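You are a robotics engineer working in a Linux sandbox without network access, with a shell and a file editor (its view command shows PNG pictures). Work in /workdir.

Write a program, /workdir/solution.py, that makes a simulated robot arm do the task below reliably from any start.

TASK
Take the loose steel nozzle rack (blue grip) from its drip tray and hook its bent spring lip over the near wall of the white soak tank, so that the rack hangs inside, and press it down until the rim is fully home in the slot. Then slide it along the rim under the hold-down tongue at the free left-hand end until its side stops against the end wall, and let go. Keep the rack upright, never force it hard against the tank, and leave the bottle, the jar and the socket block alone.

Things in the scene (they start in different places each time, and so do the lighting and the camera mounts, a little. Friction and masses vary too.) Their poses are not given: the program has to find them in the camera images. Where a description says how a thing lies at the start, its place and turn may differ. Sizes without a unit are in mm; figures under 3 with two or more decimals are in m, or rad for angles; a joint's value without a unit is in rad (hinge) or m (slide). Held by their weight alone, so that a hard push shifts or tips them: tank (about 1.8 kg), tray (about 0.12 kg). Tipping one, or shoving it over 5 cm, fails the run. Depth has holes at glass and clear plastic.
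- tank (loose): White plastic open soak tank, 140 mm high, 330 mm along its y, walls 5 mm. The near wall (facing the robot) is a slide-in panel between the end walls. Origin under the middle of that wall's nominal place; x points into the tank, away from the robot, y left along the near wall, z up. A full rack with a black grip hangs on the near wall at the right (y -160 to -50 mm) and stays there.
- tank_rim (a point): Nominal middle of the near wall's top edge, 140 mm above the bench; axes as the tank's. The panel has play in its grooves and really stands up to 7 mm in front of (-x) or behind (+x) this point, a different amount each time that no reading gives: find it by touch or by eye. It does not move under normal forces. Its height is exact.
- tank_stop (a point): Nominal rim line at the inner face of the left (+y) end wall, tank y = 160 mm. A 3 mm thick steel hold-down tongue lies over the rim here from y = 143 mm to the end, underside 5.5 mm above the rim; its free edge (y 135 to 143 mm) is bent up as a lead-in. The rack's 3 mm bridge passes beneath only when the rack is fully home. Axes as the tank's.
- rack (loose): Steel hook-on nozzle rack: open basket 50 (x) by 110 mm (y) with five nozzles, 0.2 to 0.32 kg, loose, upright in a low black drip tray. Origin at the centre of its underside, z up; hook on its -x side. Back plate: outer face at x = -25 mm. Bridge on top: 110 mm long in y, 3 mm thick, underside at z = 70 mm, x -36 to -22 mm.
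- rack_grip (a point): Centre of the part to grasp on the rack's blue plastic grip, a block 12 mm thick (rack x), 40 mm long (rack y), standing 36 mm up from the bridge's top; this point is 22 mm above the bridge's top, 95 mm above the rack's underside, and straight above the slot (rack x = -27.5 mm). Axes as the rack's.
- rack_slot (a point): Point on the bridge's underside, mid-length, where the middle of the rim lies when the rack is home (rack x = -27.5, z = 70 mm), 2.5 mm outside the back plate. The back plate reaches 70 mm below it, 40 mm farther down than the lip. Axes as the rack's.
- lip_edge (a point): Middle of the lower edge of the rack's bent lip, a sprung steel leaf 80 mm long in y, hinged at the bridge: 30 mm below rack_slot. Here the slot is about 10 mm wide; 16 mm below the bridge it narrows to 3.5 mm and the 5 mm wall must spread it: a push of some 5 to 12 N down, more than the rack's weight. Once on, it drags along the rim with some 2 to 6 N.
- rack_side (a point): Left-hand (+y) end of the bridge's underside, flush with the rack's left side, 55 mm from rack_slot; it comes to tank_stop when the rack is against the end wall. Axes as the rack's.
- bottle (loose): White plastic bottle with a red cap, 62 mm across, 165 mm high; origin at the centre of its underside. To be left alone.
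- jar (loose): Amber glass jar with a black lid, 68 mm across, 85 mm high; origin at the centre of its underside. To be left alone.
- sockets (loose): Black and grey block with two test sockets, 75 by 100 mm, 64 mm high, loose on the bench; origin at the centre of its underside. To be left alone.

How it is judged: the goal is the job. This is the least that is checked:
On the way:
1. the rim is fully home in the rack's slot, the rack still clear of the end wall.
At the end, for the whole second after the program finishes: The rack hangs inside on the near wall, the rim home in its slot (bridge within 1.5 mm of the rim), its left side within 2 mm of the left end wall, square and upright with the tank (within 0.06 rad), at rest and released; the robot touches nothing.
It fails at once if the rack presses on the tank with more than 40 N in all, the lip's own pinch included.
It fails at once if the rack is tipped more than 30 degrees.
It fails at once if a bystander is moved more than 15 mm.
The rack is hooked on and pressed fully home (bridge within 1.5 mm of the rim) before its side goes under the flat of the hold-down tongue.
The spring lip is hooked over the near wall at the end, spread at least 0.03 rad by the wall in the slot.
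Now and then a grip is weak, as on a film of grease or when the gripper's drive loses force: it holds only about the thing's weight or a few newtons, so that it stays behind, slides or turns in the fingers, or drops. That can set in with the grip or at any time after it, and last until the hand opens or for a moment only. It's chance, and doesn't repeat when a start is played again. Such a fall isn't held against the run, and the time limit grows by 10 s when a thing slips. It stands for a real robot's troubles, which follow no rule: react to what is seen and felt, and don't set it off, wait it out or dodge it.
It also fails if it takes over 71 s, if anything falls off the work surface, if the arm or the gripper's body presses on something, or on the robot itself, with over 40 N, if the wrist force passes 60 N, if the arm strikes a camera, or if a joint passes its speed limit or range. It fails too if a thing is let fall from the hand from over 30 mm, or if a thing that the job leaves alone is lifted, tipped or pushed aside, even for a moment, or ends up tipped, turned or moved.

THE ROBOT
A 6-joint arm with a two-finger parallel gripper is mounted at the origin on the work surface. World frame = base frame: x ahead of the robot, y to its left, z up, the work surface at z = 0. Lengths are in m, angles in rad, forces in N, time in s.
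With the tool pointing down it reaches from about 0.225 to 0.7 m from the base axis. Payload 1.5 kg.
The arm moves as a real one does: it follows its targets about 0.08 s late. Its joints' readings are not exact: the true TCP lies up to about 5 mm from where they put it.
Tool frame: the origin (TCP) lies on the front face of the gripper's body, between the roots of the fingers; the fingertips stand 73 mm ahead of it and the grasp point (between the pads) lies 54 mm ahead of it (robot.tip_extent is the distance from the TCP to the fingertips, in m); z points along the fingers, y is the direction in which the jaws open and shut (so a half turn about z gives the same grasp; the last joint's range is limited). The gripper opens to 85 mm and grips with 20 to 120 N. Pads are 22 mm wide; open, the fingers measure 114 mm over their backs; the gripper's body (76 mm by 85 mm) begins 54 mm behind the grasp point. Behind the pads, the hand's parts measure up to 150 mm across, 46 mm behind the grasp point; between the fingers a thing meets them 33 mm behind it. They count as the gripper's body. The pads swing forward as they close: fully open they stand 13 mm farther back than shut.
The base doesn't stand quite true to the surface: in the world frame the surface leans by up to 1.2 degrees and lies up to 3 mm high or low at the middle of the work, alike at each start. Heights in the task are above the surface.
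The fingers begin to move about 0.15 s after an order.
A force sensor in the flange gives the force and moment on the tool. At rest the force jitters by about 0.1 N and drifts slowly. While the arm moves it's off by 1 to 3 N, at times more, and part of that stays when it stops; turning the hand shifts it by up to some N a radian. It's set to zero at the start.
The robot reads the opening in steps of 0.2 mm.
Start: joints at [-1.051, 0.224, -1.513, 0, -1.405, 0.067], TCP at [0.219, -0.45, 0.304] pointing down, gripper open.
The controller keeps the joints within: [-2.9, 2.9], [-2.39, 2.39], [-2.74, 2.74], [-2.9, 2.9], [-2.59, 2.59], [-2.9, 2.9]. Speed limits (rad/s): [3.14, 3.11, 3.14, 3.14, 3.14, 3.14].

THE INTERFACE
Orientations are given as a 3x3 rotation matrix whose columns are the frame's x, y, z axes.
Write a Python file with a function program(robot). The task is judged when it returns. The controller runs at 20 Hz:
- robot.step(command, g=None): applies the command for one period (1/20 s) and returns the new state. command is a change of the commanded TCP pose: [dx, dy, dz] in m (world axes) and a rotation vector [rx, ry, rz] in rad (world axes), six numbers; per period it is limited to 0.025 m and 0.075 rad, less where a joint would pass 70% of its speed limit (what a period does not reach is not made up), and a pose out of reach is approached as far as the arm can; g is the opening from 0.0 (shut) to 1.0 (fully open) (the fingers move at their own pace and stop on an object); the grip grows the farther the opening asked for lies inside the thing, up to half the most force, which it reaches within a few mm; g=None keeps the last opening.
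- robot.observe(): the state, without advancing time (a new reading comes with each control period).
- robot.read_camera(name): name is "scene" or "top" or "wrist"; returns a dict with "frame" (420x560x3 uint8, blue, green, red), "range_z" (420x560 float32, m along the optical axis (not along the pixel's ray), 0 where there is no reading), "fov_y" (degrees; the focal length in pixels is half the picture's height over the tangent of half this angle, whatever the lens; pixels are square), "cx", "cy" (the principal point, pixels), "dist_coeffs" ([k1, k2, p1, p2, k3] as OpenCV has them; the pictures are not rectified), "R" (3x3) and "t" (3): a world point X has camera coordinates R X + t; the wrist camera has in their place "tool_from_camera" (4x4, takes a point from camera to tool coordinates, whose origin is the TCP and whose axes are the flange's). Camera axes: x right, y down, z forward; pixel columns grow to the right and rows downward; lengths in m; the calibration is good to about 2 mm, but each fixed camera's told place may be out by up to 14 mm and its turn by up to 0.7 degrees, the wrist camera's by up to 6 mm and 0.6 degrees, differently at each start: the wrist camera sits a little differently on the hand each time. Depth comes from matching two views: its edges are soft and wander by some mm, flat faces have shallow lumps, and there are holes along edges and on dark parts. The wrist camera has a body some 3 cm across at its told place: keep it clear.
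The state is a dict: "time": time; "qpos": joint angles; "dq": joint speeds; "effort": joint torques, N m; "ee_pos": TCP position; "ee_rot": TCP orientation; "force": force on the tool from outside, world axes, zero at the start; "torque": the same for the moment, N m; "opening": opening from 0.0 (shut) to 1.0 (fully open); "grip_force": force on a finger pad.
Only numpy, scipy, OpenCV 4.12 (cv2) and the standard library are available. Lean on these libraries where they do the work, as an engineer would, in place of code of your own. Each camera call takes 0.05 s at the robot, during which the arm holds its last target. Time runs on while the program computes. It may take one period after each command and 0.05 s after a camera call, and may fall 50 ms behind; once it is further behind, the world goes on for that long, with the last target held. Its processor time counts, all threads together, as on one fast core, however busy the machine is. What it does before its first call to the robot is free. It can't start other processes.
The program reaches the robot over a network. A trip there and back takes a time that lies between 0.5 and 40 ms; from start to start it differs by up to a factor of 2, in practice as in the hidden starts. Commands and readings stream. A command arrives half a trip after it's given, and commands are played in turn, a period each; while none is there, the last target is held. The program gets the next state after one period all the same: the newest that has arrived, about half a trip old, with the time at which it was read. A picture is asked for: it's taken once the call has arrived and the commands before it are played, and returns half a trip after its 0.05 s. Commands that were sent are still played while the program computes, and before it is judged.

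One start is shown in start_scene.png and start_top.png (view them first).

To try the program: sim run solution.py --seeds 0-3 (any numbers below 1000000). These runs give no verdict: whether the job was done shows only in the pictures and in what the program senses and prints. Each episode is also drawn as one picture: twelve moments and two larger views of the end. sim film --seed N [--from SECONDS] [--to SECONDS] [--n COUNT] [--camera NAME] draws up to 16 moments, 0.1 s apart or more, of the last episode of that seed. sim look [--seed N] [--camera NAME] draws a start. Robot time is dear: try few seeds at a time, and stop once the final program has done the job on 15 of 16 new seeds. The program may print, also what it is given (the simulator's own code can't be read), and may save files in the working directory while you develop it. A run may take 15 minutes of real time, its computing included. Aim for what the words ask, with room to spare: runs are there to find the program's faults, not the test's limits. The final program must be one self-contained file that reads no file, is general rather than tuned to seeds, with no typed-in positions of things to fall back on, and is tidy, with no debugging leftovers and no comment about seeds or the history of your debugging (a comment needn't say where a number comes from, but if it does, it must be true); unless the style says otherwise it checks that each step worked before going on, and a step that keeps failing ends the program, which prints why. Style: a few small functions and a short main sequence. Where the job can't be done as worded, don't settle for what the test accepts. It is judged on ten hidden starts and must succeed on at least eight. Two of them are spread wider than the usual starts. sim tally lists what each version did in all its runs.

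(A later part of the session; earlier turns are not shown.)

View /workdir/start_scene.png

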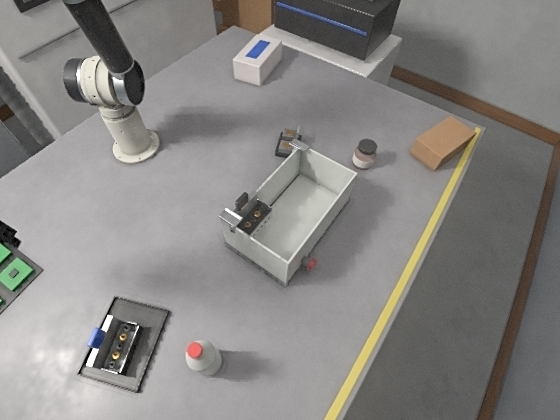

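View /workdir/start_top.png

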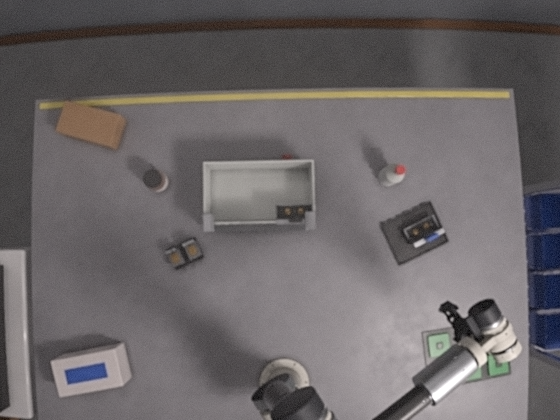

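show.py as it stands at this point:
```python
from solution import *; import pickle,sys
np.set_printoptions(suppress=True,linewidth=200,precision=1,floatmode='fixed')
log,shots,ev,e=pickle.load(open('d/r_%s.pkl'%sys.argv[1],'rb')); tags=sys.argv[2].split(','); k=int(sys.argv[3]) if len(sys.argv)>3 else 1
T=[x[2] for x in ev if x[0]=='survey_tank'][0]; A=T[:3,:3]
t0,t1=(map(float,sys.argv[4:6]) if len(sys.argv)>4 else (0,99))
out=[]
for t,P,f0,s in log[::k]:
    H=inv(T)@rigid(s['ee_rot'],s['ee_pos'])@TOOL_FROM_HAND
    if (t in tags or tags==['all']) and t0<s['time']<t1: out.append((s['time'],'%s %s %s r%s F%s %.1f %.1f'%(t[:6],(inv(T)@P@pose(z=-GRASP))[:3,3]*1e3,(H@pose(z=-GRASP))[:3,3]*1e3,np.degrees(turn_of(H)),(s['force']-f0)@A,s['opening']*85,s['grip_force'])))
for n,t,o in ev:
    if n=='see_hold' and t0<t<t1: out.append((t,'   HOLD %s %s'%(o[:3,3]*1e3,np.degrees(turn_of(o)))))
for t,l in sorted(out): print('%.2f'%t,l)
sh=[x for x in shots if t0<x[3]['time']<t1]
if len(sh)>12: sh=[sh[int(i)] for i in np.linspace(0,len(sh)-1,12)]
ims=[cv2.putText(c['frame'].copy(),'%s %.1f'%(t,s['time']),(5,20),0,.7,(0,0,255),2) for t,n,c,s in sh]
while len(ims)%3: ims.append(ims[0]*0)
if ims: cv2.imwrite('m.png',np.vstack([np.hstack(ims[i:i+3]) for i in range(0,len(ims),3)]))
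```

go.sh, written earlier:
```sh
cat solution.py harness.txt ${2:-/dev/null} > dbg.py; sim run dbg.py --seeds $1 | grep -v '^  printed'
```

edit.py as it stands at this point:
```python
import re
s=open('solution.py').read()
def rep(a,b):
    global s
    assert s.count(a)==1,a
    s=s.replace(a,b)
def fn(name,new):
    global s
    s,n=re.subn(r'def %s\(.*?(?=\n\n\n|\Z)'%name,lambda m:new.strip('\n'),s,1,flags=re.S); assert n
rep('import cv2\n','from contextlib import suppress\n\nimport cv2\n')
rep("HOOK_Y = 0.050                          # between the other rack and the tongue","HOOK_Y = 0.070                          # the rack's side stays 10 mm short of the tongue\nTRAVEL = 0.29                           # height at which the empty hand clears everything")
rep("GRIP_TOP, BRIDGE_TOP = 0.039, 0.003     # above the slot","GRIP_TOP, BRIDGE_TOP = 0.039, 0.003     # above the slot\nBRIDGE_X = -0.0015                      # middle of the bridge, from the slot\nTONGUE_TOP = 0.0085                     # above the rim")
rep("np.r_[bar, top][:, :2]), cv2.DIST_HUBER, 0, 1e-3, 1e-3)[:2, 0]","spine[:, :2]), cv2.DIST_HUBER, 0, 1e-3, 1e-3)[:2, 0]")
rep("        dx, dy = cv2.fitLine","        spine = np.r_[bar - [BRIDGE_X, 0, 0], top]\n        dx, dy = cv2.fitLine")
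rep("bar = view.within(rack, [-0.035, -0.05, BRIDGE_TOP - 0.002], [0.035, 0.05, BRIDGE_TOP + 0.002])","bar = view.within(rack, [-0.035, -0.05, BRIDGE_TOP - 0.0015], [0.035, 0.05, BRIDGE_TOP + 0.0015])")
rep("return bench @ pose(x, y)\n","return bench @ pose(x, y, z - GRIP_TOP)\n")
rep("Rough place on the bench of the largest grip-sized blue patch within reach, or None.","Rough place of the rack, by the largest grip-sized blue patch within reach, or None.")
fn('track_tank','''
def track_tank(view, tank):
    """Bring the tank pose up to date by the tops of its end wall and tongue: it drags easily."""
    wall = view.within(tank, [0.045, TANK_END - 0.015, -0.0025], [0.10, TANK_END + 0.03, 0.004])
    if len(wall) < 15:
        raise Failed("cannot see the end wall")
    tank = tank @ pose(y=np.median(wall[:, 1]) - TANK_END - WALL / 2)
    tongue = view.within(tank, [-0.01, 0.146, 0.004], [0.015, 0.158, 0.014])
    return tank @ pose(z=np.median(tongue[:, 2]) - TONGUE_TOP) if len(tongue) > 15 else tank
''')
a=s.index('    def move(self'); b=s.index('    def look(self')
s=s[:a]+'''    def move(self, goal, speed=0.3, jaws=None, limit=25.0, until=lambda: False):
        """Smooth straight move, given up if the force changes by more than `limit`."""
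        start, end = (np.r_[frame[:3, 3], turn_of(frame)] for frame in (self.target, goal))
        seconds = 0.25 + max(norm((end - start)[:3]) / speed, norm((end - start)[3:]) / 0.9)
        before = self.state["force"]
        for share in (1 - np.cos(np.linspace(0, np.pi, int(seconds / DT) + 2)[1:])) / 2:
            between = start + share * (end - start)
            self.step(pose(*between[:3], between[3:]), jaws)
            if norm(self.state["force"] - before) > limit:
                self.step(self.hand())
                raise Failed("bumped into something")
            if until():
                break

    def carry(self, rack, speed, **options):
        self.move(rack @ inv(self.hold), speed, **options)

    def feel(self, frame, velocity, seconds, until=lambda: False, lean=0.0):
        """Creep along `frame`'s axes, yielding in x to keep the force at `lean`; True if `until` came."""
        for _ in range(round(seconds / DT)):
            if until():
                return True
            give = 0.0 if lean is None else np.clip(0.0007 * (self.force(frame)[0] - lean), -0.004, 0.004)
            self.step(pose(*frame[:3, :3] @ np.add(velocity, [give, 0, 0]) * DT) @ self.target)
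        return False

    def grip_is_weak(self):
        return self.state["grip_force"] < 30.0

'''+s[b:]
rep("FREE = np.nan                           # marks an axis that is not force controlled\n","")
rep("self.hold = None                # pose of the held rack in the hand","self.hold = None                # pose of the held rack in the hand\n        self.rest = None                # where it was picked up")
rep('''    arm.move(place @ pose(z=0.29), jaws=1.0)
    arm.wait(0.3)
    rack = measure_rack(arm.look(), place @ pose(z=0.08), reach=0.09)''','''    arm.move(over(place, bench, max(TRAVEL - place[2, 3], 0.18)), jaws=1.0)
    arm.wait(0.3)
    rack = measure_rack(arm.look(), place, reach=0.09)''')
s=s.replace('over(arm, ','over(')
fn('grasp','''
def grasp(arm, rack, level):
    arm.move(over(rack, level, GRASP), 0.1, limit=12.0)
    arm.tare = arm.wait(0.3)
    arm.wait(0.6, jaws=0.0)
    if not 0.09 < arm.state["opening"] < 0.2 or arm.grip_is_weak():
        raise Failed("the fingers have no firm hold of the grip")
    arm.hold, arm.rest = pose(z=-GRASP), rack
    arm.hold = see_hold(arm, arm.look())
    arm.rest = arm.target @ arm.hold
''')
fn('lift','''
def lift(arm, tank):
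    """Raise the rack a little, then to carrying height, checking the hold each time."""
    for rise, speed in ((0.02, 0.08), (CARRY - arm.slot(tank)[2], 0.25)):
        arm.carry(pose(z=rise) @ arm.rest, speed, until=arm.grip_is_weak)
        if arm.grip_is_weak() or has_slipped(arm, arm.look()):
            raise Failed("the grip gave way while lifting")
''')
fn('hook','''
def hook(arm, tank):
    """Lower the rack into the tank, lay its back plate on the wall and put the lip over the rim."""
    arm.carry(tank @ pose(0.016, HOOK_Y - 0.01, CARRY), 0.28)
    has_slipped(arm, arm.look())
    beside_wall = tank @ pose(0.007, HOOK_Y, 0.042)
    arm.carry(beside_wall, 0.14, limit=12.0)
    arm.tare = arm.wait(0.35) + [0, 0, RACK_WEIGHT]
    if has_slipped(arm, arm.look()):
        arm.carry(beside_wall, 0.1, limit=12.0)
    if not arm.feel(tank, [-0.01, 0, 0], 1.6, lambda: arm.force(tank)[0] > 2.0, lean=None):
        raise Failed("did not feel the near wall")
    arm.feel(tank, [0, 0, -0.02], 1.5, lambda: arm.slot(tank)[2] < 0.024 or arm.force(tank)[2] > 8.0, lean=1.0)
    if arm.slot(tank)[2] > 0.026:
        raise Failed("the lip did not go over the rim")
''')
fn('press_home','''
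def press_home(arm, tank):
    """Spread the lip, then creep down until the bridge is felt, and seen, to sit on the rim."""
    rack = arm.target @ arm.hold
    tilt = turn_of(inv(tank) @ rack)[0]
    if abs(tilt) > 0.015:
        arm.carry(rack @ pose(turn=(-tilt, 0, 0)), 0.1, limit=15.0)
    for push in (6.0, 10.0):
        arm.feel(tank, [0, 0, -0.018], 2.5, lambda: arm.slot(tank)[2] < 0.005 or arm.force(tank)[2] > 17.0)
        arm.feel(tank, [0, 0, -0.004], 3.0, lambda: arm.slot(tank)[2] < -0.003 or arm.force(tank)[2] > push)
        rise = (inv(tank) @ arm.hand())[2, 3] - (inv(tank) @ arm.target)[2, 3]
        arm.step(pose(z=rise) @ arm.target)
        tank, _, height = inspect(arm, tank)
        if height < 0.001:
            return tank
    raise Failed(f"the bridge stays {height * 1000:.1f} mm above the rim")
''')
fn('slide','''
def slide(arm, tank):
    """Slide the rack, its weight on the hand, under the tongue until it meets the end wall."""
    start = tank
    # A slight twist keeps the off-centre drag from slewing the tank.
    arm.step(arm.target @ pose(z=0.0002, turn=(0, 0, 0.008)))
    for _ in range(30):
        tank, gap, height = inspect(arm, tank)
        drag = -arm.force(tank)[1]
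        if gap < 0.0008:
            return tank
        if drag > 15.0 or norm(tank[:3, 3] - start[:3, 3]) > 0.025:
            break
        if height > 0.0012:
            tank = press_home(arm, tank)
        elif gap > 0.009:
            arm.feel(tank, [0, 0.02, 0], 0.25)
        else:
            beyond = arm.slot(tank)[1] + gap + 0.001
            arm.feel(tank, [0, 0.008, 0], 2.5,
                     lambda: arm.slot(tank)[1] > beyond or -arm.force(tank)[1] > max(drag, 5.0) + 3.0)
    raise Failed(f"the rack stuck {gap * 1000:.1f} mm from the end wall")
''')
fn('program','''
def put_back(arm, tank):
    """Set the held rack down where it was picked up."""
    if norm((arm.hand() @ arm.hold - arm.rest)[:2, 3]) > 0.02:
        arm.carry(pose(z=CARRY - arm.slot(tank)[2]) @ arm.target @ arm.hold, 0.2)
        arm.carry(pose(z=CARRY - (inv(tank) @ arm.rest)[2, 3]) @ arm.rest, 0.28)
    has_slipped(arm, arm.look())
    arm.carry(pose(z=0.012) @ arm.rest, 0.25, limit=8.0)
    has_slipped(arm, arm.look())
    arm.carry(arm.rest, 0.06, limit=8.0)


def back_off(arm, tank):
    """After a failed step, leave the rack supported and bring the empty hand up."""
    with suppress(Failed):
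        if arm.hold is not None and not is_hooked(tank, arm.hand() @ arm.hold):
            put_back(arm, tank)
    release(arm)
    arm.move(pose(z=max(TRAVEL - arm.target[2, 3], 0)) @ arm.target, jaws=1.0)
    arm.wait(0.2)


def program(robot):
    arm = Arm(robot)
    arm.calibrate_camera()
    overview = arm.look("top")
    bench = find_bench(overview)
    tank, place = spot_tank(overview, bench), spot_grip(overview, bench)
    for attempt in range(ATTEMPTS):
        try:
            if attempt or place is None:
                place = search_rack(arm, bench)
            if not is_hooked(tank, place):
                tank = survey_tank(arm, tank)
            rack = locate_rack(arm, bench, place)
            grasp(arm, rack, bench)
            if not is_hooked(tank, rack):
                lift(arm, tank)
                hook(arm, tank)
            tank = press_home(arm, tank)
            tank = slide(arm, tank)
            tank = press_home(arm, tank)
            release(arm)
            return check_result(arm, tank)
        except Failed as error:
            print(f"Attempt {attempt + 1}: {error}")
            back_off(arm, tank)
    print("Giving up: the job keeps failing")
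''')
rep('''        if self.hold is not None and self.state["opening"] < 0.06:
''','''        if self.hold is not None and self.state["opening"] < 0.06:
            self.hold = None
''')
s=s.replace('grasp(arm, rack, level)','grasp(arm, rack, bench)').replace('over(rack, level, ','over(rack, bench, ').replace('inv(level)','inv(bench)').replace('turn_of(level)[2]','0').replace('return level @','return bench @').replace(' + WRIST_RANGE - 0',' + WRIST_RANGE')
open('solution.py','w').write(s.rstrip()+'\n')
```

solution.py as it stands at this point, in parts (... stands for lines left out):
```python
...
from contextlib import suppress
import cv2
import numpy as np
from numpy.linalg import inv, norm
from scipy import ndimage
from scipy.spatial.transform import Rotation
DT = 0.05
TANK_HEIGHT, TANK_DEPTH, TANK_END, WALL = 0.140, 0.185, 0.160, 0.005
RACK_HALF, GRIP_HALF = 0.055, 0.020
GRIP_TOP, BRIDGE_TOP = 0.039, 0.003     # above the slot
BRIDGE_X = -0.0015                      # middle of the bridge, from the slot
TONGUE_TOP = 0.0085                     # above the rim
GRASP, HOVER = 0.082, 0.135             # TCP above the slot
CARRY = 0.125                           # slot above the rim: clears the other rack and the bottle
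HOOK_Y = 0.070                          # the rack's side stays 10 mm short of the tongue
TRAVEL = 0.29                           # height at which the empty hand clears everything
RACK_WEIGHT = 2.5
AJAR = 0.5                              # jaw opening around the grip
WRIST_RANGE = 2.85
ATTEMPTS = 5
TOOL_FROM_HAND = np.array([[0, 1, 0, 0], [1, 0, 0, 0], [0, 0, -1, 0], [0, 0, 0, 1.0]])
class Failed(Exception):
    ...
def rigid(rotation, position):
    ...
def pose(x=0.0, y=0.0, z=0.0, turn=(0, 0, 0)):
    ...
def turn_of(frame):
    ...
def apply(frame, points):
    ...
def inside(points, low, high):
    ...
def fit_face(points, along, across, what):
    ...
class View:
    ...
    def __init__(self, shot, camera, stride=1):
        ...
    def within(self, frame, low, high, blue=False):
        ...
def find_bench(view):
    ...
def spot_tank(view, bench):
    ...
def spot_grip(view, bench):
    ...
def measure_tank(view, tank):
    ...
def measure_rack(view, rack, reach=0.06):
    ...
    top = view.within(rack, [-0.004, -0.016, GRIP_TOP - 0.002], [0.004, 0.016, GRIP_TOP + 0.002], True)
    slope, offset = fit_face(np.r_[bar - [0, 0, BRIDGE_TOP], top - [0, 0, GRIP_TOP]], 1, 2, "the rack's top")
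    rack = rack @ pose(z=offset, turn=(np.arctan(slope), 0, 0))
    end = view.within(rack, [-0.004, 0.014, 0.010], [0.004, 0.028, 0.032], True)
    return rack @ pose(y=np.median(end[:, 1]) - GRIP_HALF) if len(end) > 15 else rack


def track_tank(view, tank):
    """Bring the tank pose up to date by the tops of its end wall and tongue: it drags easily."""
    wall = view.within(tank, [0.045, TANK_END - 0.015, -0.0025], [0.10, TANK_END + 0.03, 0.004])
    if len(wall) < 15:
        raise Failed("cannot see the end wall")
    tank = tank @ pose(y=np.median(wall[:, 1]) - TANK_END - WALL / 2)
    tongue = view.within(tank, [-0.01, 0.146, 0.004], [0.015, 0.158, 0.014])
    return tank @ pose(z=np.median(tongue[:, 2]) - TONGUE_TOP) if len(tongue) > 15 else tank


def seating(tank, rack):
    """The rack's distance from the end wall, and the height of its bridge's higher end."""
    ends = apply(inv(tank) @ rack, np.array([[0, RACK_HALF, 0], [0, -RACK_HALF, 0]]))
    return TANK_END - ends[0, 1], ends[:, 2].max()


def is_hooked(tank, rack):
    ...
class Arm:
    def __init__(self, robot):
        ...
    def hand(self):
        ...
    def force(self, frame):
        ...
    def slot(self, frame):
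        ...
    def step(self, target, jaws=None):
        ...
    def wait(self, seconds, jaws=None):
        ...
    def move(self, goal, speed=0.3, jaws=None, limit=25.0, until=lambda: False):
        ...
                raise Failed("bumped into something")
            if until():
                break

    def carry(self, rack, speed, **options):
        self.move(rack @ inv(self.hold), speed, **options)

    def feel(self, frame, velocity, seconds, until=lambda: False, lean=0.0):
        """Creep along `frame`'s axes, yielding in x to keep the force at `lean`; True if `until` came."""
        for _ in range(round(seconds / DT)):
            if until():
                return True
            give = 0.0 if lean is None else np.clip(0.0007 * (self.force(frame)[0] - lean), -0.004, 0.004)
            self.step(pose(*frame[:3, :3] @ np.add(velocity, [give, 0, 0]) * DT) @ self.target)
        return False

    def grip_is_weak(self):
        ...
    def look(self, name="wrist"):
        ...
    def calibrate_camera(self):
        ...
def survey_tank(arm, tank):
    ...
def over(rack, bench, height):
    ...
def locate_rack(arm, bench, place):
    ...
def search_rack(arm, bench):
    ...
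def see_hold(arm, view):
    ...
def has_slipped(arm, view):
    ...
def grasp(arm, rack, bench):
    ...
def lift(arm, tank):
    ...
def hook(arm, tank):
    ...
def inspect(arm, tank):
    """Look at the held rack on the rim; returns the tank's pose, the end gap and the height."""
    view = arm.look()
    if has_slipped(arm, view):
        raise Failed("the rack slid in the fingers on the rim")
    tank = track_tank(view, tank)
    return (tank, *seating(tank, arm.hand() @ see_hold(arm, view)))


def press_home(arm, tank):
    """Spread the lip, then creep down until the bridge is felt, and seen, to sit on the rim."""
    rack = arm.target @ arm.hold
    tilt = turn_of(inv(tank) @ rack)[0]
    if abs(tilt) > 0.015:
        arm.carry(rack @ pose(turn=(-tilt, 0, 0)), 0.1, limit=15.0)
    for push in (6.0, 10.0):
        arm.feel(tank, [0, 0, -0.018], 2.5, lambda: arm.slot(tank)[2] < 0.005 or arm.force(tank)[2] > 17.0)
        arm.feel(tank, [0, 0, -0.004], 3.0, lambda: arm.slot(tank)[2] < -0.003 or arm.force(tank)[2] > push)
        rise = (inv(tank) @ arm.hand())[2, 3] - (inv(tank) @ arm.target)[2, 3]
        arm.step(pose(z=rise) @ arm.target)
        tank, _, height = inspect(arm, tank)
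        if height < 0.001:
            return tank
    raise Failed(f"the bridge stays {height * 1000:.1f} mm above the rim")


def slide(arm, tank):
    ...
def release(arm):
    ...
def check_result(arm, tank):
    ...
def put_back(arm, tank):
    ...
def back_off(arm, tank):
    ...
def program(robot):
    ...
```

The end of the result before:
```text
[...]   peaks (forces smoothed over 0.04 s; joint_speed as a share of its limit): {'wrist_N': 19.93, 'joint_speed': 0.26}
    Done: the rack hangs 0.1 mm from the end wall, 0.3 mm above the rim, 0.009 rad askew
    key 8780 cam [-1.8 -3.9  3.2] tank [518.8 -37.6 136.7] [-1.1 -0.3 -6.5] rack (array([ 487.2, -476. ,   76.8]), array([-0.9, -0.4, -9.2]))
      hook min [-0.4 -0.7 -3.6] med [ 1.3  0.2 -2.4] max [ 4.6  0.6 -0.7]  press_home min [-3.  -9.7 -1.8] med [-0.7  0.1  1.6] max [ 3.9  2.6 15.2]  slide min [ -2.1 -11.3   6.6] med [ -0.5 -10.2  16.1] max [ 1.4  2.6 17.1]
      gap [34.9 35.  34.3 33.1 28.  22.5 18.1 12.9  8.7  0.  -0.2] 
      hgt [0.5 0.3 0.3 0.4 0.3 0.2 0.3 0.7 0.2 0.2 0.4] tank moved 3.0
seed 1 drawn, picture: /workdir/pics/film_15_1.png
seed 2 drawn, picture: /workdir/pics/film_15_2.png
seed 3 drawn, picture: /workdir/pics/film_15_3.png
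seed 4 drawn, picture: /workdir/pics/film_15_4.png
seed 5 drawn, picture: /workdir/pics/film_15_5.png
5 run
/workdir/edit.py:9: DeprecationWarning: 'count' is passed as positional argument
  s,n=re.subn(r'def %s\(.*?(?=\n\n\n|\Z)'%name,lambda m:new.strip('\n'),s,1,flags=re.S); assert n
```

```bash
cd /workdir; python3 show.py 3713 all 1 14.6 17.6 | grep -v HOLD;echo; python3 show.py 2834 all 2 15.4 21.5 | grep -v HOLD; python3 - <<'E'
import pickle,numpy as np
np.set_printoptions(suppress=True,linewidth=200,precision=4)
log=pickle.load(open('/workdir/d/r_3713.pkl','rb'))[0]
for t,P,f,s in log[::2]:
    if 14.8<s['time']<18: print('%.2f'%s['time'],s['qpos'],s['effort'].round(2))
E
```

```text
14.62 hook [-0.1 70.1 23.3] [-0.0 70.8 25.0] r[ 1.3 -0.0  0.1] F[ 3.3  0.4 -2.9] 11.2 59.7
14.67 hook [-0.1 70.1 22.3] [-0.0 70.9 24.0] r[ 1.3 -0.0  0.1] F[ 3.3 -0.0 -2.6] 11.2 59.7
14.72 hook [-0.0 70.1 21.3] [-0.0 70.9 22.9] r[1.3 0.0 0.1] F[ 2.9 -0.2 -2.4] 11.2 59.7
14.77 press_ [ 0.1 70.1 20.3] [ 0.0 70.9 21.9] r[1.3 0.0 0.1] F[ 3.1  0.0 -2.8] 11.2 59.7
14.82 press_ [ 0.2 70.1 19.4] [ 0.0 70.8 20.8] r[1.3 0.0 0.1] F[ 2.5 -0.3 -2.9] 11.2 59.7
14.87 press_ [ 0.3 70.1 18.5] [ 0.0 70.6 19.9] r[1.3 0.0 0.1] F[ 2.1  0.2 -2.8] 11.2 59.7
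14.92 press_ [ 0.4 70.1 17.6] [ 0.0 70.4 18.9] r[1.3 0.0 0.0] F[ 1.6  0.8 -1.8] 11.2 59.8
14.97 press_ [ 0.4 70.1 16.7] [ 0.1 70.3 18.2] r[1.3 0.1 0.0] F[0.6 0.4 1.1] 11.2 60.2
15.02 press_ [ 0.5 70.1 15.8] [ 0.1 70.2 17.6] r[1.3 0.1 0.0] F[-0.3 -0.6  2.1] 11.2 60.4
15.07 press_ [ 0.5 70.1 14.9] [ 0.1 70.1 16.9] r[1.3 0.1 0.0] F[-1.0  0.3  4.8] 11.2 60.8
15.12 press_ [ 0.5 70.1 14.0] [ 0.1 70.1 16.0] r[ 1.3  0.1 -0.0] F[-1.8 -0.2  1.7] 11.2 60.4
15.17 press_ [ 0.5 70.1 13.1] [ 0.1 70.1 14.8] r[ 1.3  0.1 -0.0] F[-0.9 -0.3 -0.1] 11.2 60.2
15.22 press_ [ 0.4 70.1 12.2] [ 0.1 70.1 13.5] r[ 1.3  0.1 -0.0] F[-0.4  0.1 -0.8] 11.2 60.2
15.27 press_ [ 0.4 70.1 11.3] [ 0.1 70.1 12.5] r[ 1.3  0.1 -0.0] F[-0.1  0.6 -0.4] 11.2 60.2
15.32 press_ [ 0.4 70.1 10.4] [ 0.1 70.1 11.6] r[ 1.3  0.0 -0.0] F[ 0.3  0.4 -0.9] 11.2 60.2
15.37 press_ [ 0.4 70.1  9.5] [ 0.1 70.1 10.8] r[ 1.3  0.0 -0.0] F[-0.0 -0.7  0.1] 11.2 60.2
15.42 press_ [ 0.4 70.1  8.6] [ 0.1 70.1  9.9] r[ 1.3  0.0 -0.0] F[ 0.0 -0.5  0.1] 11.2 60.1
15.47 press_ [ 0.4 70.1  7.7] [ 0.1 70.1  9.0] r[ 1.3  0.0 -0.0] F[-0.4 -0.5 -0.2] 11.2 60.1
15.52 press_ [ 0.4 70.1  6.8] [ 0.1 70.1  8.1] r[ 1.3  0.0 -0.0] F[-0.4 -0.1 -0.3] 11.2 60.0
15.57 press_ [ 0.4 70.1  5.9] [ 0.1 70.1  7.2] r[ 1.3  0.0 -0.0] F[-0.8 -0.1 -0.7] 11.2 60.0
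15.62 press_ [ 0.4 70.1  5.0] [ 0.1 70.1  6.3] r[1.3 0.0 0.0] F[-1.0 -0.3 -0.6] 11.2 60.0
15.67 press_ [ 0.3 70.1  4.1] [ 0.1 70.1  5.4] r[ 1.3  0.0 -0.0] F[-1.2 -0.1 -0.7] 11.2 60.0
15.72 press_ [ 0.3 70.1  3.2] [ 0.1 70.1  4.5] r[ 1.3  0.0 -0.0] F[-0.7  0.1 -0.7] 11.2 60.0
15.77 press_ [ 0.2 70.1  2.3] [ 0.1 70.1  3.7] r[ 1.3  0.0 -0.0] F[-0.6  0.5 -0.9] 11.2 60.0
15.82 press_ [ 0.2 70.1  1.4] [ 0.2 70.1  2.8] r[ 1.3  0.0 -0.0] F[-0.8  0.1 -1.0] 11.2 60.0
15.87 press_ [ 0.2 70.1  1.2] [ 0.1 70.1  2.0] r[ 1.3  0.0 -0.0] F[-1.0 -0.3 -0.6] 11.2 60.0
15.92 press_ [ 0.2 70.1  1.0] [ 0.1 70.1  1.6] r[ 1.3  0.0 -0.0] F[-0.5  0.4 -0.5] 11.2 60.0
15.97 press_ [ 0.1 70.1  0.8] [ 0.1 70.1  1.4] r[ 1.3  0.0 -0.0] F[-1.0  0.4 -0.4] 11.2 60.0
16.02 press_ [ 0.1 70.1  0.6] [ 0.2 70.1  1.3] r[ 1.3  0.0 -0.0] F[-0.9  0.1 -0.3] 11.2 60.0
16.07 press_ [ 0.1 70.1  0.4] [ 0.2 70.1  1.2] r[ 1.3 -0.0  0.0] F[-1.3  0.1 -0.5] 11.2 60.0
16.12 press_ [ 0.1 70.1  0.2] [ 0.2 70.1  1.1] r[ 1.3 -0.0  0.0] F[-1.1  0.0 -0.6] 11.2 60.0
16.17 press_ [ 0.0 70.1  0.0] [ 0.1 70.1  0.9] r[ 1.3 -0.0  0.0] F[-0.7  0.1 -0.2] 11.2 60.0
16.22 press_ [-0.0 70.1 -0.2] [ 0.1 70.1  0.8] r[ 1.3 -0.0  0.0] F[-0.9 -0.3 -0.2] 11.2 60.0
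16.27 press_ [-0.1 70.1 -0.4] [ 0.1 70.1  0.6] r[ 1.3 -0.0  0.0] F[-0.9  0.3 -0.2] 11.2 60.0
16.32 press_ [-0.1 70.1 -0.6] [ 0.1 70.1  0.5] r[ 1.3 -0.0  0.0] F[-0.4  0.4 -0.1] 11.2 60.0
16.37 press_ [-0.1 70.1 -0.8] [ 0.1 70.1  0.2] r[ 1.3 -0.0  0.0] F[-0.6 -0.2 -0.1] 11.2 60.0
16.42 press_ [-0.1 70.1 -1.0] [ 0.1 70.1 -0.1] r[ 1.3 -0.0  0.0] F[-0.0  0.0 -0.1] 11.2 60.0
16.47 press_ [-0.1 70.1 -1.2] [ 0.1 70.1 -0.4] r[ 1.3 -0.0  0.0] F[-0.3  0.7  2.2] 11.2 60.3
16.52 press_ [-0.1 70.1 -1.4] [ 0.1 70.1 -0.4] r[ 1.3 -0.0  0.0] F[-0.8  1.1  3.3] 11.2 60.5
16.57 press_ [-0.2 70.1 -1.6] [ 0.2 70.1 -0.4] r[ 1.3 -0.0  0.0] F[-1.4  1.2  3.7] 11.2 60.6
16.62 press_ [-0.2 70.1 -1.8] [ 0.2 70.1 -0.5] r[ 1.3 -0.0  0.0] F[-1.2  1.8  4.8] 11.2 60.7
16.67 press_ [-0.2 70.1 -2.0] [ 0.2 70.1 -0.5] r[ 1.3 -0.0  0.0] F[-2.0  2.1 10.1] 11.2 61.5
16.72 press_ [-0.3 70.1 -2.2] [ 0.2 70.1 -0.5] r[ 1.3 -0.0  0.0] F[-2.4  2.5 10.9] 11.2 61.7
16.84 slide [-0.3 70.0 -0.5] [ 0.2 70.1 -0.5] r[ 1.3 -0.0  0.0] F[-2.6  2.1 10.6] 11.2 61.7
16.98 slide [-0.3 70.0 -0.3] [ 0.2 70.1 -0.5] r[ 1.3 -0.1  0.3] F[-2.1  2.0 10.3] 11.2 61.8
17.02 slide [-0.4 71.0 -0.3] [ 0.2 70.1 -0.5] r[ 1.3 -0.1  0.3] F[-2.4  2.2 10.4] 11.2 61.8
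17.07 slide [-0.4 72.0 -0.3] [ 0.2 70.1 -0.5] r[ 1.3 -0.1  0.3] F[-2.1  1.7 10.2] 11.2 61.8
17.12 slide [-0.5 73.0 -0.3] [ 0.2 70.1 -0.5] r[ 1.3 -0.1  0.3] F[-2.2  2.4 10.7] 11.2 61.8
17.18 slide [-0.6 74.0 -0.3] [ 0.2 70.1 -0.5] r[ 1.3 -0.1  0.3] F[-2.1 -1.4  9.6] 11.2 61.6
17.30 slide [-0.7 75.0 -0.3] [ 0.2 70.1 -0.5] r[ 1.2 -0.0  0.2] F[-0.3 -4.3 11.2] 11.2 61.8
17.35 slide [-0.7 76.0 -0.3] [ 0.2 70.2 -0.5] r[ 1.2 -0.0  0.2] F[-0.2 -6.1 10.4] 11.2 61.8
17.40 slide [-0.7 77.0 -0.3] [ 0.1 70.3 -0.5] r[ 1.1 -0.0  0.1] F[-0.1 -7.7 11.2] 11.2 61.7
17.45 slide [-0.7 78.0 -0.3] [ 0.1 70.7 -0.5] r[ 1.1 -0.0  0.1] F[ 0.3 -8.0 14.2] 11.2 62.1
17.50 slide [-0.7 79.0 -0.3] [ 0.2 71.5 -0.5] r[ 1.1 -0.0  0.1] F[-0.6 -8.3 15.3] 11.2 62.3

15.43 hook [-0.5 69.9 29.2] [-0.1 70.1 31.5] r[-0.5 -0.1  0.0] F[ 4.3  0.0 -1.2] 11.2 59.3
15.53 hook [-0.3 69.9 27.2] [-0.1 70.1 29.1] r[-0.5 -0.1  0.0] F[ 4.3 -0.1 -1.5] 11.2 59.3
15.62 hook [-0.0 69.9 25.2] [-0.0 70.2 26.8] r[-0.5 -0.0  0.0] F[ 4.2  0.1 -0.8] 11.2 59.3
15.72 hook [ 0.2 69.9 23.2] [ 0.0 70.3 24.6] r[-0.5  0.0  0.0] F[ 3.9 -0.4 -1.6] 11.2 59.3
15.82 press_ [ 0.4 69.9 21.2] [ 0.1 70.3 22.5] r[-0.5  0.0  0.0] F[ 3.1 -0.7 -1.5] 11.2 59.2
15.93 press_ [ 0.6 69.9 19.4] [ 0.1 70.4 20.5] r[-0.5  0.1  0.0] F[ 2.2 -0.5 -1.6] 11.2 59.2
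16.02 press_ [ 0.8 69.9 17.6] [ 0.2 70.4 18.8] r[-0.5  0.1  0.0] F[-0.3 -0.7  1.8] 11.2 59.8
16.12 press_ [ 0.9 69.9 15.8] [ 0.2 70.4 17.5] r[-0.5  0.1  0.0] F[-2.1 -0.6  3.7] 11.2 60.0
16.23 press_ [ 0.7 69.9 14.0] [ 0.2 70.3 15.9] r[-0.5  0.1  0.0] F[-2.5 -0.4  2.6] 11.2 59.8
16.32 press_ [ 0.5 69.9 12.2] [ 0.2 70.4 13.3] r[-0.5  0.1  0.1] F[-1.6 -0.3  1.0] 11.2 59.6
16.43 press_ [ 0.4 69.9 10.4] [ 0.2 70.4 11.4] r[-0.5  0.1  0.1] F[-2.3 -0.6  0.9] 11.2 59.6
16.52 press_ [ 0.3 69.9  8.6] [ 0.2 70.5  9.8] r[-0.5  0.0  0.1] F[-1.9 -0.4  0.9] 11.2 59.6
16.62 press_ [ 0.2 69.9  6.8] [ 0.2 70.5  8.1] r[-0.5  0.0  0.1] F[-1.8 -0.0  1.2] 11.2 59.6
16.73 press_ [ 0.0 69.9  5.0] [ 0.2 70.6  6.3] r[-0.5  0.0  0.1] F[-1.5 -0.5  1.3] 11.2 59.6
16.82 press_ [-0.1 69.9  3.2] [ 0.2 70.6  4.6] r[-0.5 -0.0  0.1] F[-1.1 -0.3  0.5] 11.2 59.6
16.93 press_ [-0.2 69.9  2.1] [ 0.2 70.7  3.0] r[-0.5 -0.0  0.1] F[-0.7  0.7  1.3] 11.2 59.6
17.02 press_ [-0.2 69.9  1.7] [ 0.2 70.7  2.5] r[-0.5 -0.0  0.1] F[-0.0  0.1  1.3] 11.2 59.6
17.12 press_ [-0.2 69.9  1.3] [ 0.1 70.6  2.2] r[-0.5 -0.1  0.1] F[0.1 1.8 1.1] 11.2 59.6
17.23 press_ [-0.2 69.9  0.9] [ 0.1 70.4  2.0] r[-0.5 -0.1  0.0] F[0.4 2.7 1.0] 11.2 59.6
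17.32 press_ [-0.2 69.9  0.5] [ 0.1 70.2  1.4] r[-0.5 -0.1  0.0] F[1.0 1.6 1.5] 11.2 59.6
17.43 press_ [-0.2 69.9  0.1] [ 0.1 70.0  0.9] r[-0.5 -0.0  0.0] F[0.3 1.8 1.9] 11.2 59.7
17.52 press_ [-0.1 69.9 -0.3] [ 0.1 69.9  0.5] r[-0.5 -0.0  0.0] F[0.8 1.7 1.3] 11.2 59.7
17.62 press_ [-0.1 69.9 -0.7] [ 0.1 69.8  0.1] r[-0.5 -0.0 -0.0] F[0.6 1.0 1.7] 11.2 59.7
17.73 press_ [-0.0 69.9 -1.1] [ 0.1 69.8 -0.2] r[-0.5 -0.0 -0.0] F[0.6 1.2 4.4] 11.2 60.0
17.82 press_ [ 0.0 69.9 -1.5] [ 0.1 69.8 -0.2] r[-0.5 -0.0 -0.0] F[0.1 1.5 5.0] 11.2 60.1
17.93 press_ [ 0.0 69.9 -1.9] [ 0.2 69.8 -0.2] r[-0.5 -0.0 -0.0] F[-1.2  1.7  6.5] 11.2 60.3
18.16 slide [ 0.1 69.9 -0.0] [ 0.2 69.8 -0.2] r[-0.5 -0.0  0.2] F[-1.1  0.9  6.6] 11.2 60.4
18.26 slide [-0.0 71.9 -0.0] [ 0.2 69.8 -0.2] r[-0.5 -0.0  0.2] F[-1.0  1.3  6.3] 11.2 60.4
18.36 slide [-0.1 73.9 -0.0] [ 0.2 69.8 -0.2] r[-0.5 -0.0  0.1] F[-0.8  0.7  6.1] 11.2 60.3
18.52 slide [-0.2 75.9 -0.0] [ 0.2 69.9 -0.2] r[-0.7 -0.0  0.1] F[-0.1 -5.9  6.2] 11.2 60.3
18.62 slide [-0.2 77.9 -0.0] [ 0.2 70.9 -0.2] r[-0.8 -0.0  0.1] F[-1.3 -6.5  8.1] 11.2 60.5
18.79 slide [-0.2 79.9 -0.0] [ 0.2 73.7 -0.2] r[-0.8  0.0  0.1] F[-2.5 -6.7 10.5] 11.2 60.9
18.89 slide [-0.4 81.9 -0.0] [ 0.2 74.5 -0.2] r[-0.8  0.0  0.1] F[-2.4 -8.2 12.9] 11.2 61.3
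18.99 slide [-0.6 83.9 -0.0] [ 0.2 76.0 -0.2] r[-0.9  0.0  0.1] F[-2.4 -9.1 15.8] 11.2 61.8
19.16 slide [-0.8 85.9 -0.0] [ 0.2 77.9 -0.3] r[-0.9  0.0  0.1] F[ -3.0 -10.1  17.8] 11.2 62.2
19.26 slide [-1.0 87.9 -0.0] [ 0.2 79.2 -0.3] r[-0.9  0.0  0.1] F[ -2.8 -11.2  21.3] 11.2 62.7
19.43 slide [-1.2 89.9 -0.0] [ 0.1 82.0 -0.3] r[-0.9  0.0  0.1] F[ 1.1 -9.7 17.0] 11.2 62.0
19.52 slide [-1.0 91.9 -0.0] [ 0.1 83.1 -0.3] r[-1.0  0.0  0.0] F[  1.1 -11.2  16.4] 11.2 62.1
19.62 slide [-1.0 93.9 -0.0] [ 0.2 85.1 -0.2] r[-1.0  0.0  0.0] F[  0.6 -10.4  15.3] 11.2 62.0
19.79 slide [-0.9 95.9 -0.0] [ 0.3 87.5 -0.2] r[-0.9  0.0  0.0] F[  0.9 -10.5  14.8] 11.2 61.8
19.89 slide [-0.8 97.9 -0.0] [ 0.3 89.2 -0.2] r[-0.9  0.0  0.0] F[ 0.9 -9.7 14.0] 11.2 61.8
20.06 slide [-0.8 99.9 -0.0] [ 0.4 92.3 -0.2] r[-0.9  0.0  0.0] F[ 0.1 -7.8 12.4] 11.2 61.5
20.16 slide [ -0.8 101.9  -0.0] [ 0.5 93.4 -0.1] r[-0.9  0.0  0.0] F[ 0.1 -9.3 11.4] 11.2 61.5
20.26 slide [ -0.8 103.9  -0.0] [ 0.4 95.3 -0.2] r[-0.9  0.0  0.0] F[  0.1 -10.2  14.5] 11.2 61.8
20.43 slide [ -0.7 105.9  -0.0] [ 0.5 97.6 -0.1] r[-0.9  0.0  0.0] F[-0.3 -9.7 13.0] 11.2 61.7
20.52 slide [ -0.8 107.9  -0.0] [ 0.5 99.2 -0.1] r[-0.9  0.0 -0.0] F[ 0.3 -8.8 12.6] 11.2 61.7
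20.69 slide [ -0.7 109.9  -0.0] [  0.5 102.4  -0.1] r[-0.9 -0.0  0.0] F[ 0.1 -8.3 11.0] 11.2 61.4
20.79 slide [ -0.7 111.9  -0.0] [  0.6 103.4  -0.1] r[-0.9 -0.0  0.0] F[ 0.2 -9.4 10.0] 11.2 61.4
20.89 slide [ -0.7 113.9  -0.0] [  0.5 105.4  -0.1] r[-0.9 -0.0 -0.0] F[ 0.7 -9.5 13.6] 11.2 61.5
21.06 slide [ -0.7 115.9  -0.0] [  0.5 107.7  -0.1] r[-0.9 -0.0  0.0] F[ 0.2 -9.4 11.7] 11.2 61.5
21.16 slide [ -0.7 117.9  -0.0] [  0.5 109.3  -0.1] r[-0.9 -0.0 -0.0] F[ 0.5 -8.8 11.1] 11.2 61.5
21.32 releas [ -0.7 119.9  -0.0] [  0.5 112.5  -0.0] r[-0.9 -0.0  0.0] F[ 0.5 -7.6 10.0] 11.2 61.3
21.43 releas [ -0.4 117.9  -0.0] [  0.5 112.6  -0.0] r[-0.9 -0.0  0.0] F[ 0.7 -7.8 10.2] 11.2 61.3
14.87 [ 0.173   0.3273 -1.5506 -0.0022 -1.2656 -1.6229] [-5.51 -8.22  5.17 -0.38  1.03 -0.51]
14.97 [ 0.1724  0.3292 -1.5522 -0.0022 -1.2625 -1.623 ] [-5.65 -7.    4.25 -0.36  1.51 -0.54]
15.07 [ 0.172   0.3306 -1.5538 -0.0022 -1.2596 -1.623 ] [-5.48 -5.67  3.88 -0.4   2.08 -0.53]
15.17 [ 0.1717  0.3324 -1.5566 -0.0022 -1.2549 -1.623 ] [-5.47 -7.24  5.25 -0.53  1.96 -0.59]
15.27 [ 0.1716  0.3343 -1.5598 -0.0022 -1.2497 -1.6233] [-5.46 -7.8   5.27 -0.53  1.76 -0.52]
15.37 [ 0.1715  0.3358 -1.5622 -0.0022 -1.2457 -1.6233] [-5.4  -7.47  5.13 -0.54  1.83 -0.57]
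15.47 [ 0.1714  0.3374 -1.5645 -0.0022 -1.2418 -1.6233] [-5.43 -7.43  5.25 -0.61  1.96 -0.56]
15.57 [ 0.1714  0.339  -1.5668 -0.0022 -1.2378 -1.6233] [-5.35 -7.61  5.34 -0.7   2.07 -0.55]
15.67 [ 0.1713  0.3406 -1.5692 -0.0022 -1.2337 -1.6236] [-5.32 -7.72  5.36 -0.68  2.11 -0.51]
15.77 [ 0.1712  0.3422 -1.5716 -0.0022 -1.2296 -1.6236] [-5.38 -7.72  5.33 -0.78  2.2  -0.5 ]
15.87 [ 0.1711  0.3436 -1.5739 -0.0022 -1.2257 -1.6236] [-5.4  -8.89  5.91 -0.79  1.96 -0.57]
15.97 [ 0.1711  0.3441 -1.5747 -0.0022 -1.2243 -1.6236] [-5.4  -8.25  5.37 -0.84  1.98 -0.65]
16.07 [ 0.1711  0.3441 -1.5752 -0.0022 -1.2235 -1.6238] [-5.4  -7.52  5.36 -0.85  1.97 -0.47]
16.17 [ 0.1711  0.3441 -1.576  -0.0022 -1.2225 -1.6239] [-5.4  -6.74  5.3  -0.91  2.04 -0.55]
16.27 [ 0.171   0.3441 -1.5767 -0.0022 -1.2214 -1.6239] [-5.47 -5.74  5.26 -0.91  1.91 -0.53]
16.37 [ 0.171   0.3443 -1.5773 -0.0022 -1.2204 -1.6239] [-5.44 -7.12  4.97 -1.01  1.82 -0.49]
16.47 [ 0.171   0.3451 -1.5779 -0.0022 -1.2193 -1.6239] [-5.49 -7.92  4.73 -1.17  1.78 -0.47]
16.57 [ 0.171   0.3452 -1.5779 -0.0022 -1.2192 -1.6239] [-5.56 -5.98  3.3  -1.16  2.06 -0.52]
16.67 [ 0.1711  0.3451 -1.5782 -0.0022 -1.2188 -1.6239] [-5.67 -5.18  2.55 -1.19  2.3  -0.47]
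16.84 [ 0.1711  0.3451 -1.5782 -0.0022 -1.2188 -1.6239] [ -5.64 -10.62   5.22  -1.15   1.16  -0.53]
17.02 [ 0.171   0.3451 -1.5782 -0.0022 -1.2187 -1.6298] [ -1.4  -12.39   4.47  -1.16   1.06  -0.82]
17.12 [ 0.171   0.3451 -1.5782 -0.0022 -1.2188 -1.6297] [  6.04 -15.74   2.21  -1.13   1.15   0.1 ]
17.30 [ 0.1725  0.3451 -1.5785 -0.0046 -1.2186 -1.625 ] [  8.37 -18.4    0.61  -0.35   1.37   0.17]
17.40 [ 0.1734  0.3451 -1.5787 -0.0058 -1.2186 -1.6227] [ 11.07 -20.11   0.36   0.31   1.49   0.21]
17.50 [ 0.1764  0.345  -1.579  -0.007  -1.2187 -1.6191] [ 11.12 -21.75  -0.68   0.59   1.59   0.2 ]
17.68 [ 0.1806  0.3449 -1.5794 -0.0078 -1.2188 -1.6148] [ 12.2  -23.83  -1.69   0.9    1.67   0.33]
17.77 [ 0.1836  0.3443 -1.5802 -0.0081 -1.2186 -1.6113] [ 11.55 -23.27  -1.8    1.08   1.8    0.21]
17.95 [ 0.1896  0.3432 -1.5819 -0.0081 -1.2176 -1.6058] [ 10.18 -22.84  -1.54   1.     1.58   0.18]
```

```bash
cd /workdir; cat > ed.py <<'E'
import re
s=open('solution.py').read()
def rep(a,b):
    global s
    assert s.count(a)==1,a
    s=s.replace(a,b)
def fn(name,new):
    global s
    s,n=re.subn(r'def %s\(.*?(?=\n\n\n|\Z)'%name,lambda m:new.strip('\n'),s,count=1,flags=re.S); assert n
def save(): open('solution.py','w').write(s.rstrip()+'\n')
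E
cat > edit.py <<'E'
exec(open('ed.py').read())
fn('track_tank','''
def track_tank(view, tank):
    """Bring the tank pose up to date by the tops of its end wall and tongue: it drags easily."""
    wall = view.within(tank, [0.045, TANK_END - 0.015, -0.0025], [0.15, TANK_END + 0.03, 0.004])
    if len(wall) < 30:
        raise Failed("cannot see the end wall")
    slope, offset = np.polyfit(wall[:, 0], wall[:, 1], 1)
    tank = tank @ pose(y=offset - WALL / 2, turn=(0, 0, np.arctan(slope))) @ pose(y=-TANK_END)
    tongue = view.within(tank, [-0.01, 0.146, 0.004], [0.015, 0.158, 0.014])
    return tank @ pose(z=np.median(tongue[:, 2]) - TONGUE_TOP) if len(tongue) > 15 else tank
''')
fn('slide','''
class RimFollower:
    """PI control of the height that keeps the bridge lightly on the rim despite the joints' stiction."""

    def __init__(self, arm, tank):
        self.arm, self.tank, self.home, self.error = arm, tank, arm.slot(tank)[2], 0.0

    def __call__(self):
        """The upward speed to ask for; lifting off the rim counts as missing force."""
        lifted = max(self.arm.slot(self.tank)[2] - self.home - 0.0002, 0.0)
        error = np.clip(self.arm.force(self.tank)[2] - 0.5 - 8000 * lifted, -12.0, 8.0)
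        change, self.error = error - self.error, error
        return 0.0007 * error + 0.0001 * change / DT


def slide(arm, tank):
    """Slide the rack under the tongue until it is seen to have met the end wall."""
    start, rise = tank, RimFollower(arm, tank)
    # A slight twist keeps the off-centre drag from slewing the tank.
    arm.step(arm.target @ pose(turn=(0, 0, 0.008)))
    for _ in range(20):
        tank, gap, height = inspect(arm, tank)
        drag = -arm.force(tank)[1]
        if gap < 0.0008:
            return tank
        if drag > 15.0 or (inv(start) @ tank)[1, 3] > 0.02:
            break
        if height > 0.0013:
            tank = press_home(arm, tank)
        elif gap > 0.010:
            arm.feel(tank, [0, 0.015, 0], 0.45, rise=rise)
        else:
            beyond = arm.slot(tank)[1] + gap + 0.001
            arm.feel(tank, [0, 0.008, 0], 2.5, rise=rise,
                     until=lambda: arm.slot(tank)[1] > beyond or -arm.force(tank)[1] > max(drag, 5.0) + 3.0)
    raise Failed(f"the rack stuck {gap * 1000:.1f} mm from the end wall")
''')
rep("until=lambda: False, lean=0.0):","until=lambda: False, lean=0.0, rise=lambda: 0.0):")
rep("[give, 0, 0]","[give, 0, rise()]")
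rep("""        rise = (inv(tank) @ arm.hand())[2, 3] - (inv(tank) @ arm.target)[2, 3]
        arm.step(pose(z=rise) @ arm.target)""","""        arm.step(pose(z=arm.hand()[2, 3] - arm.target[2, 3]) @ arm.target)""")
save()
E
python3 edit.py; sh go.sh 1-4
```

```text
seed 1: ran (26.03 s, 0.2 s of it while the program computed)
  peaks (forces smoothed over 0.04 s; joint_speed as a share of its limit): {'wrist_N': 12.34, 'joint_speed': 0.33}
    Done: the rack hangs 1.2 mm from the end wall, 0.1 mm above the rim, 0.026 rad askew
    key 3815 cam [ 3.7  2.8 -1.2] tank [533.8 -13.2 135.5] [-1.3 -0.1 12.9] rack (array([407.3, 275.3,  61.9]), array([-1.6, -0.2, -3.7]))
      hook min [-2.  -0.7 -4.1] med [ 1.3  0.2 -2.4] max [ 4.2  0.7 -1.2]  press_home min [-2.3 -5.2 -2.5] med [-0.7  0.   0.4] max [ 2.7  2.5 11.1]  slide min [-4.2 -6.1 -4.4] med [ 0.1 -4.4  0.4] max [ 2.3  3.  12.1]
      gap [35.1 34.9 34.2 26.6 20.5 14.7  8.2  1.1  1.   1.1  1.3  0.7  1. ] 
      hgt [0.4 0.2 0.3 1.  0.1 0.3 0.5 0.3 0.4 0.3 0.4 0.2 0.6] tank moved 20.6
seed 2: ran (25.66 s, 0.17 s of it while the program computed)
  peaks (forces smoothed over 0.04 s; joint_speed as a share of its limit): {'wrist_N': 10.64, 'joint_speed': 0.27}
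    Done: the rack hangs 0.2 mm from the end wall, 0.2 mm above the rim, 0.007 rad askew
    key 7012 cam [-1.2  4.5 -0.2] tank [497.    8.9 134.9] [ -1.2  -0.6 -12.2] rack (array([531.7, 403.9,  60.6]), array([-1.4, -0.8, -6.5]))
      hook min [-0.2 -0.9 -4.1] med [ 1.8  0.3 -2.5] max [ 5.   1.4 -1.1]  press_home min [-2.8 -6.8 -1.9] med [-1.   0.7  1.2] max [ 2.4  1.6 10.3]  slide min [-3.1 -6.2 -4.3] med [ 0.3 -4.5  0.6] max [ 3.3  1.  10.4]
      gap [34.1 34.6 34.6 29.7 19.8 10.7  4.6  0.9  1.1  0.9  0.4  1. ] 
      hgt [ 0.2  0.1  0.1  0.2  0.8  0.1  0.3  0.3  0.  -0.1  0.1  0.2] tank moved 15.0
seed 3: ran (34.08 s, 0.23 s of it while the program computed)
  peaks (forces smoothed over 0.04 s; joint_speed as a share of its limit): {'wrist_N': 15.15, 'joint_speed': 0.24}
    Attempt 1: the bridge stays 1.1 mm above the rim
    Done: the rack hangs 0.2 mm from the end wall, 0.8 mm above the rim, 0.009 rad askew
    key 3000 cam [-0.8 -0.4 -3.9] tank [573.  -89.9 137. ] [-1.2 -0.2  2.4] rack (array([ 387.2, -446.2,   75. ]), array([-1. , -0.3, -6.4]))
      hook min [-1.1 -0.7 -4.3] med [ 1.3  0.  -2.4] max [ 4.6  0.5 -0.7]  press_home min [ -3.3 -11.1  -1.9] med [ 0.7 -2.7  3.8] max [ 3.8  2.4 12.7]  slide min [-3.5 -7.4 -2. ] med [ 0.  -5.8  2.9] max [ 2.4 -0.1  9.9]
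      gap [35.4 34.9 35.1 35.2 35.4 33.5 31.5 32.1 26.5 20.1 13.5  5.6  0.1  0.   0.5] 
      hgt [2.2 1.1 0.4 0.5 0.8 1.3 0.7 1.  1.1 1.2 1.  1.3 1.7 1.1 0.6] tank moved 8.1
seed 4: ran (25.24 s, 0.26 s of it while the program computed)
  peaks (forces smoothed over 0.04 s; joint_speed as a share of its limit): {'wrist_N': 21.85, 'joint_speed': 0.42}
    Done: the rack hangs -0.8 mm from the end wall, 0.4 mm above the rim, 0.005 rad askew
    key 8652 cam [-0.6 -1.2  4.2] tank [498.7 107.5 133.8] [ -1.4  -0.3 -11.7] rack (array([ 447.5, -254.9,   72.5]), array([-1.1, -0.2, 27.1]))
      hook min [-0.1 -2.  -4.8] med [ 1.4 -0.7 -2.3] max [ 4.5  0.1 -1.4]  press_home min [-3.7 -8.  -1.8] med [-0.6 -0.3  1.2] max [3.7 0.7 7.8]  slide min [-1.8 -8.2  1.3] med [ 0.1 -6.7  2.6] max [ 0.9 -1.6 11.4]
      gap [35.7 35.5 34.6 28.2 21.8 14.8  8.7  0.2  0.1] 
      hgt [0.2 0.1 0.3 0.6 0.5 0.4 0.7 0.5 0.4] tank moved 3.7
seed 1 drawn, picture: /workdir/pics/film_19_1.png
seed 2 drawn, picture: /workdir/pics/film_19_2.png
seed 3 drawn, picture: /workdir/pics/film_19_3.png
seed 4 drawn, picture: /workdir/pics/film_19_4.png
4 run
```

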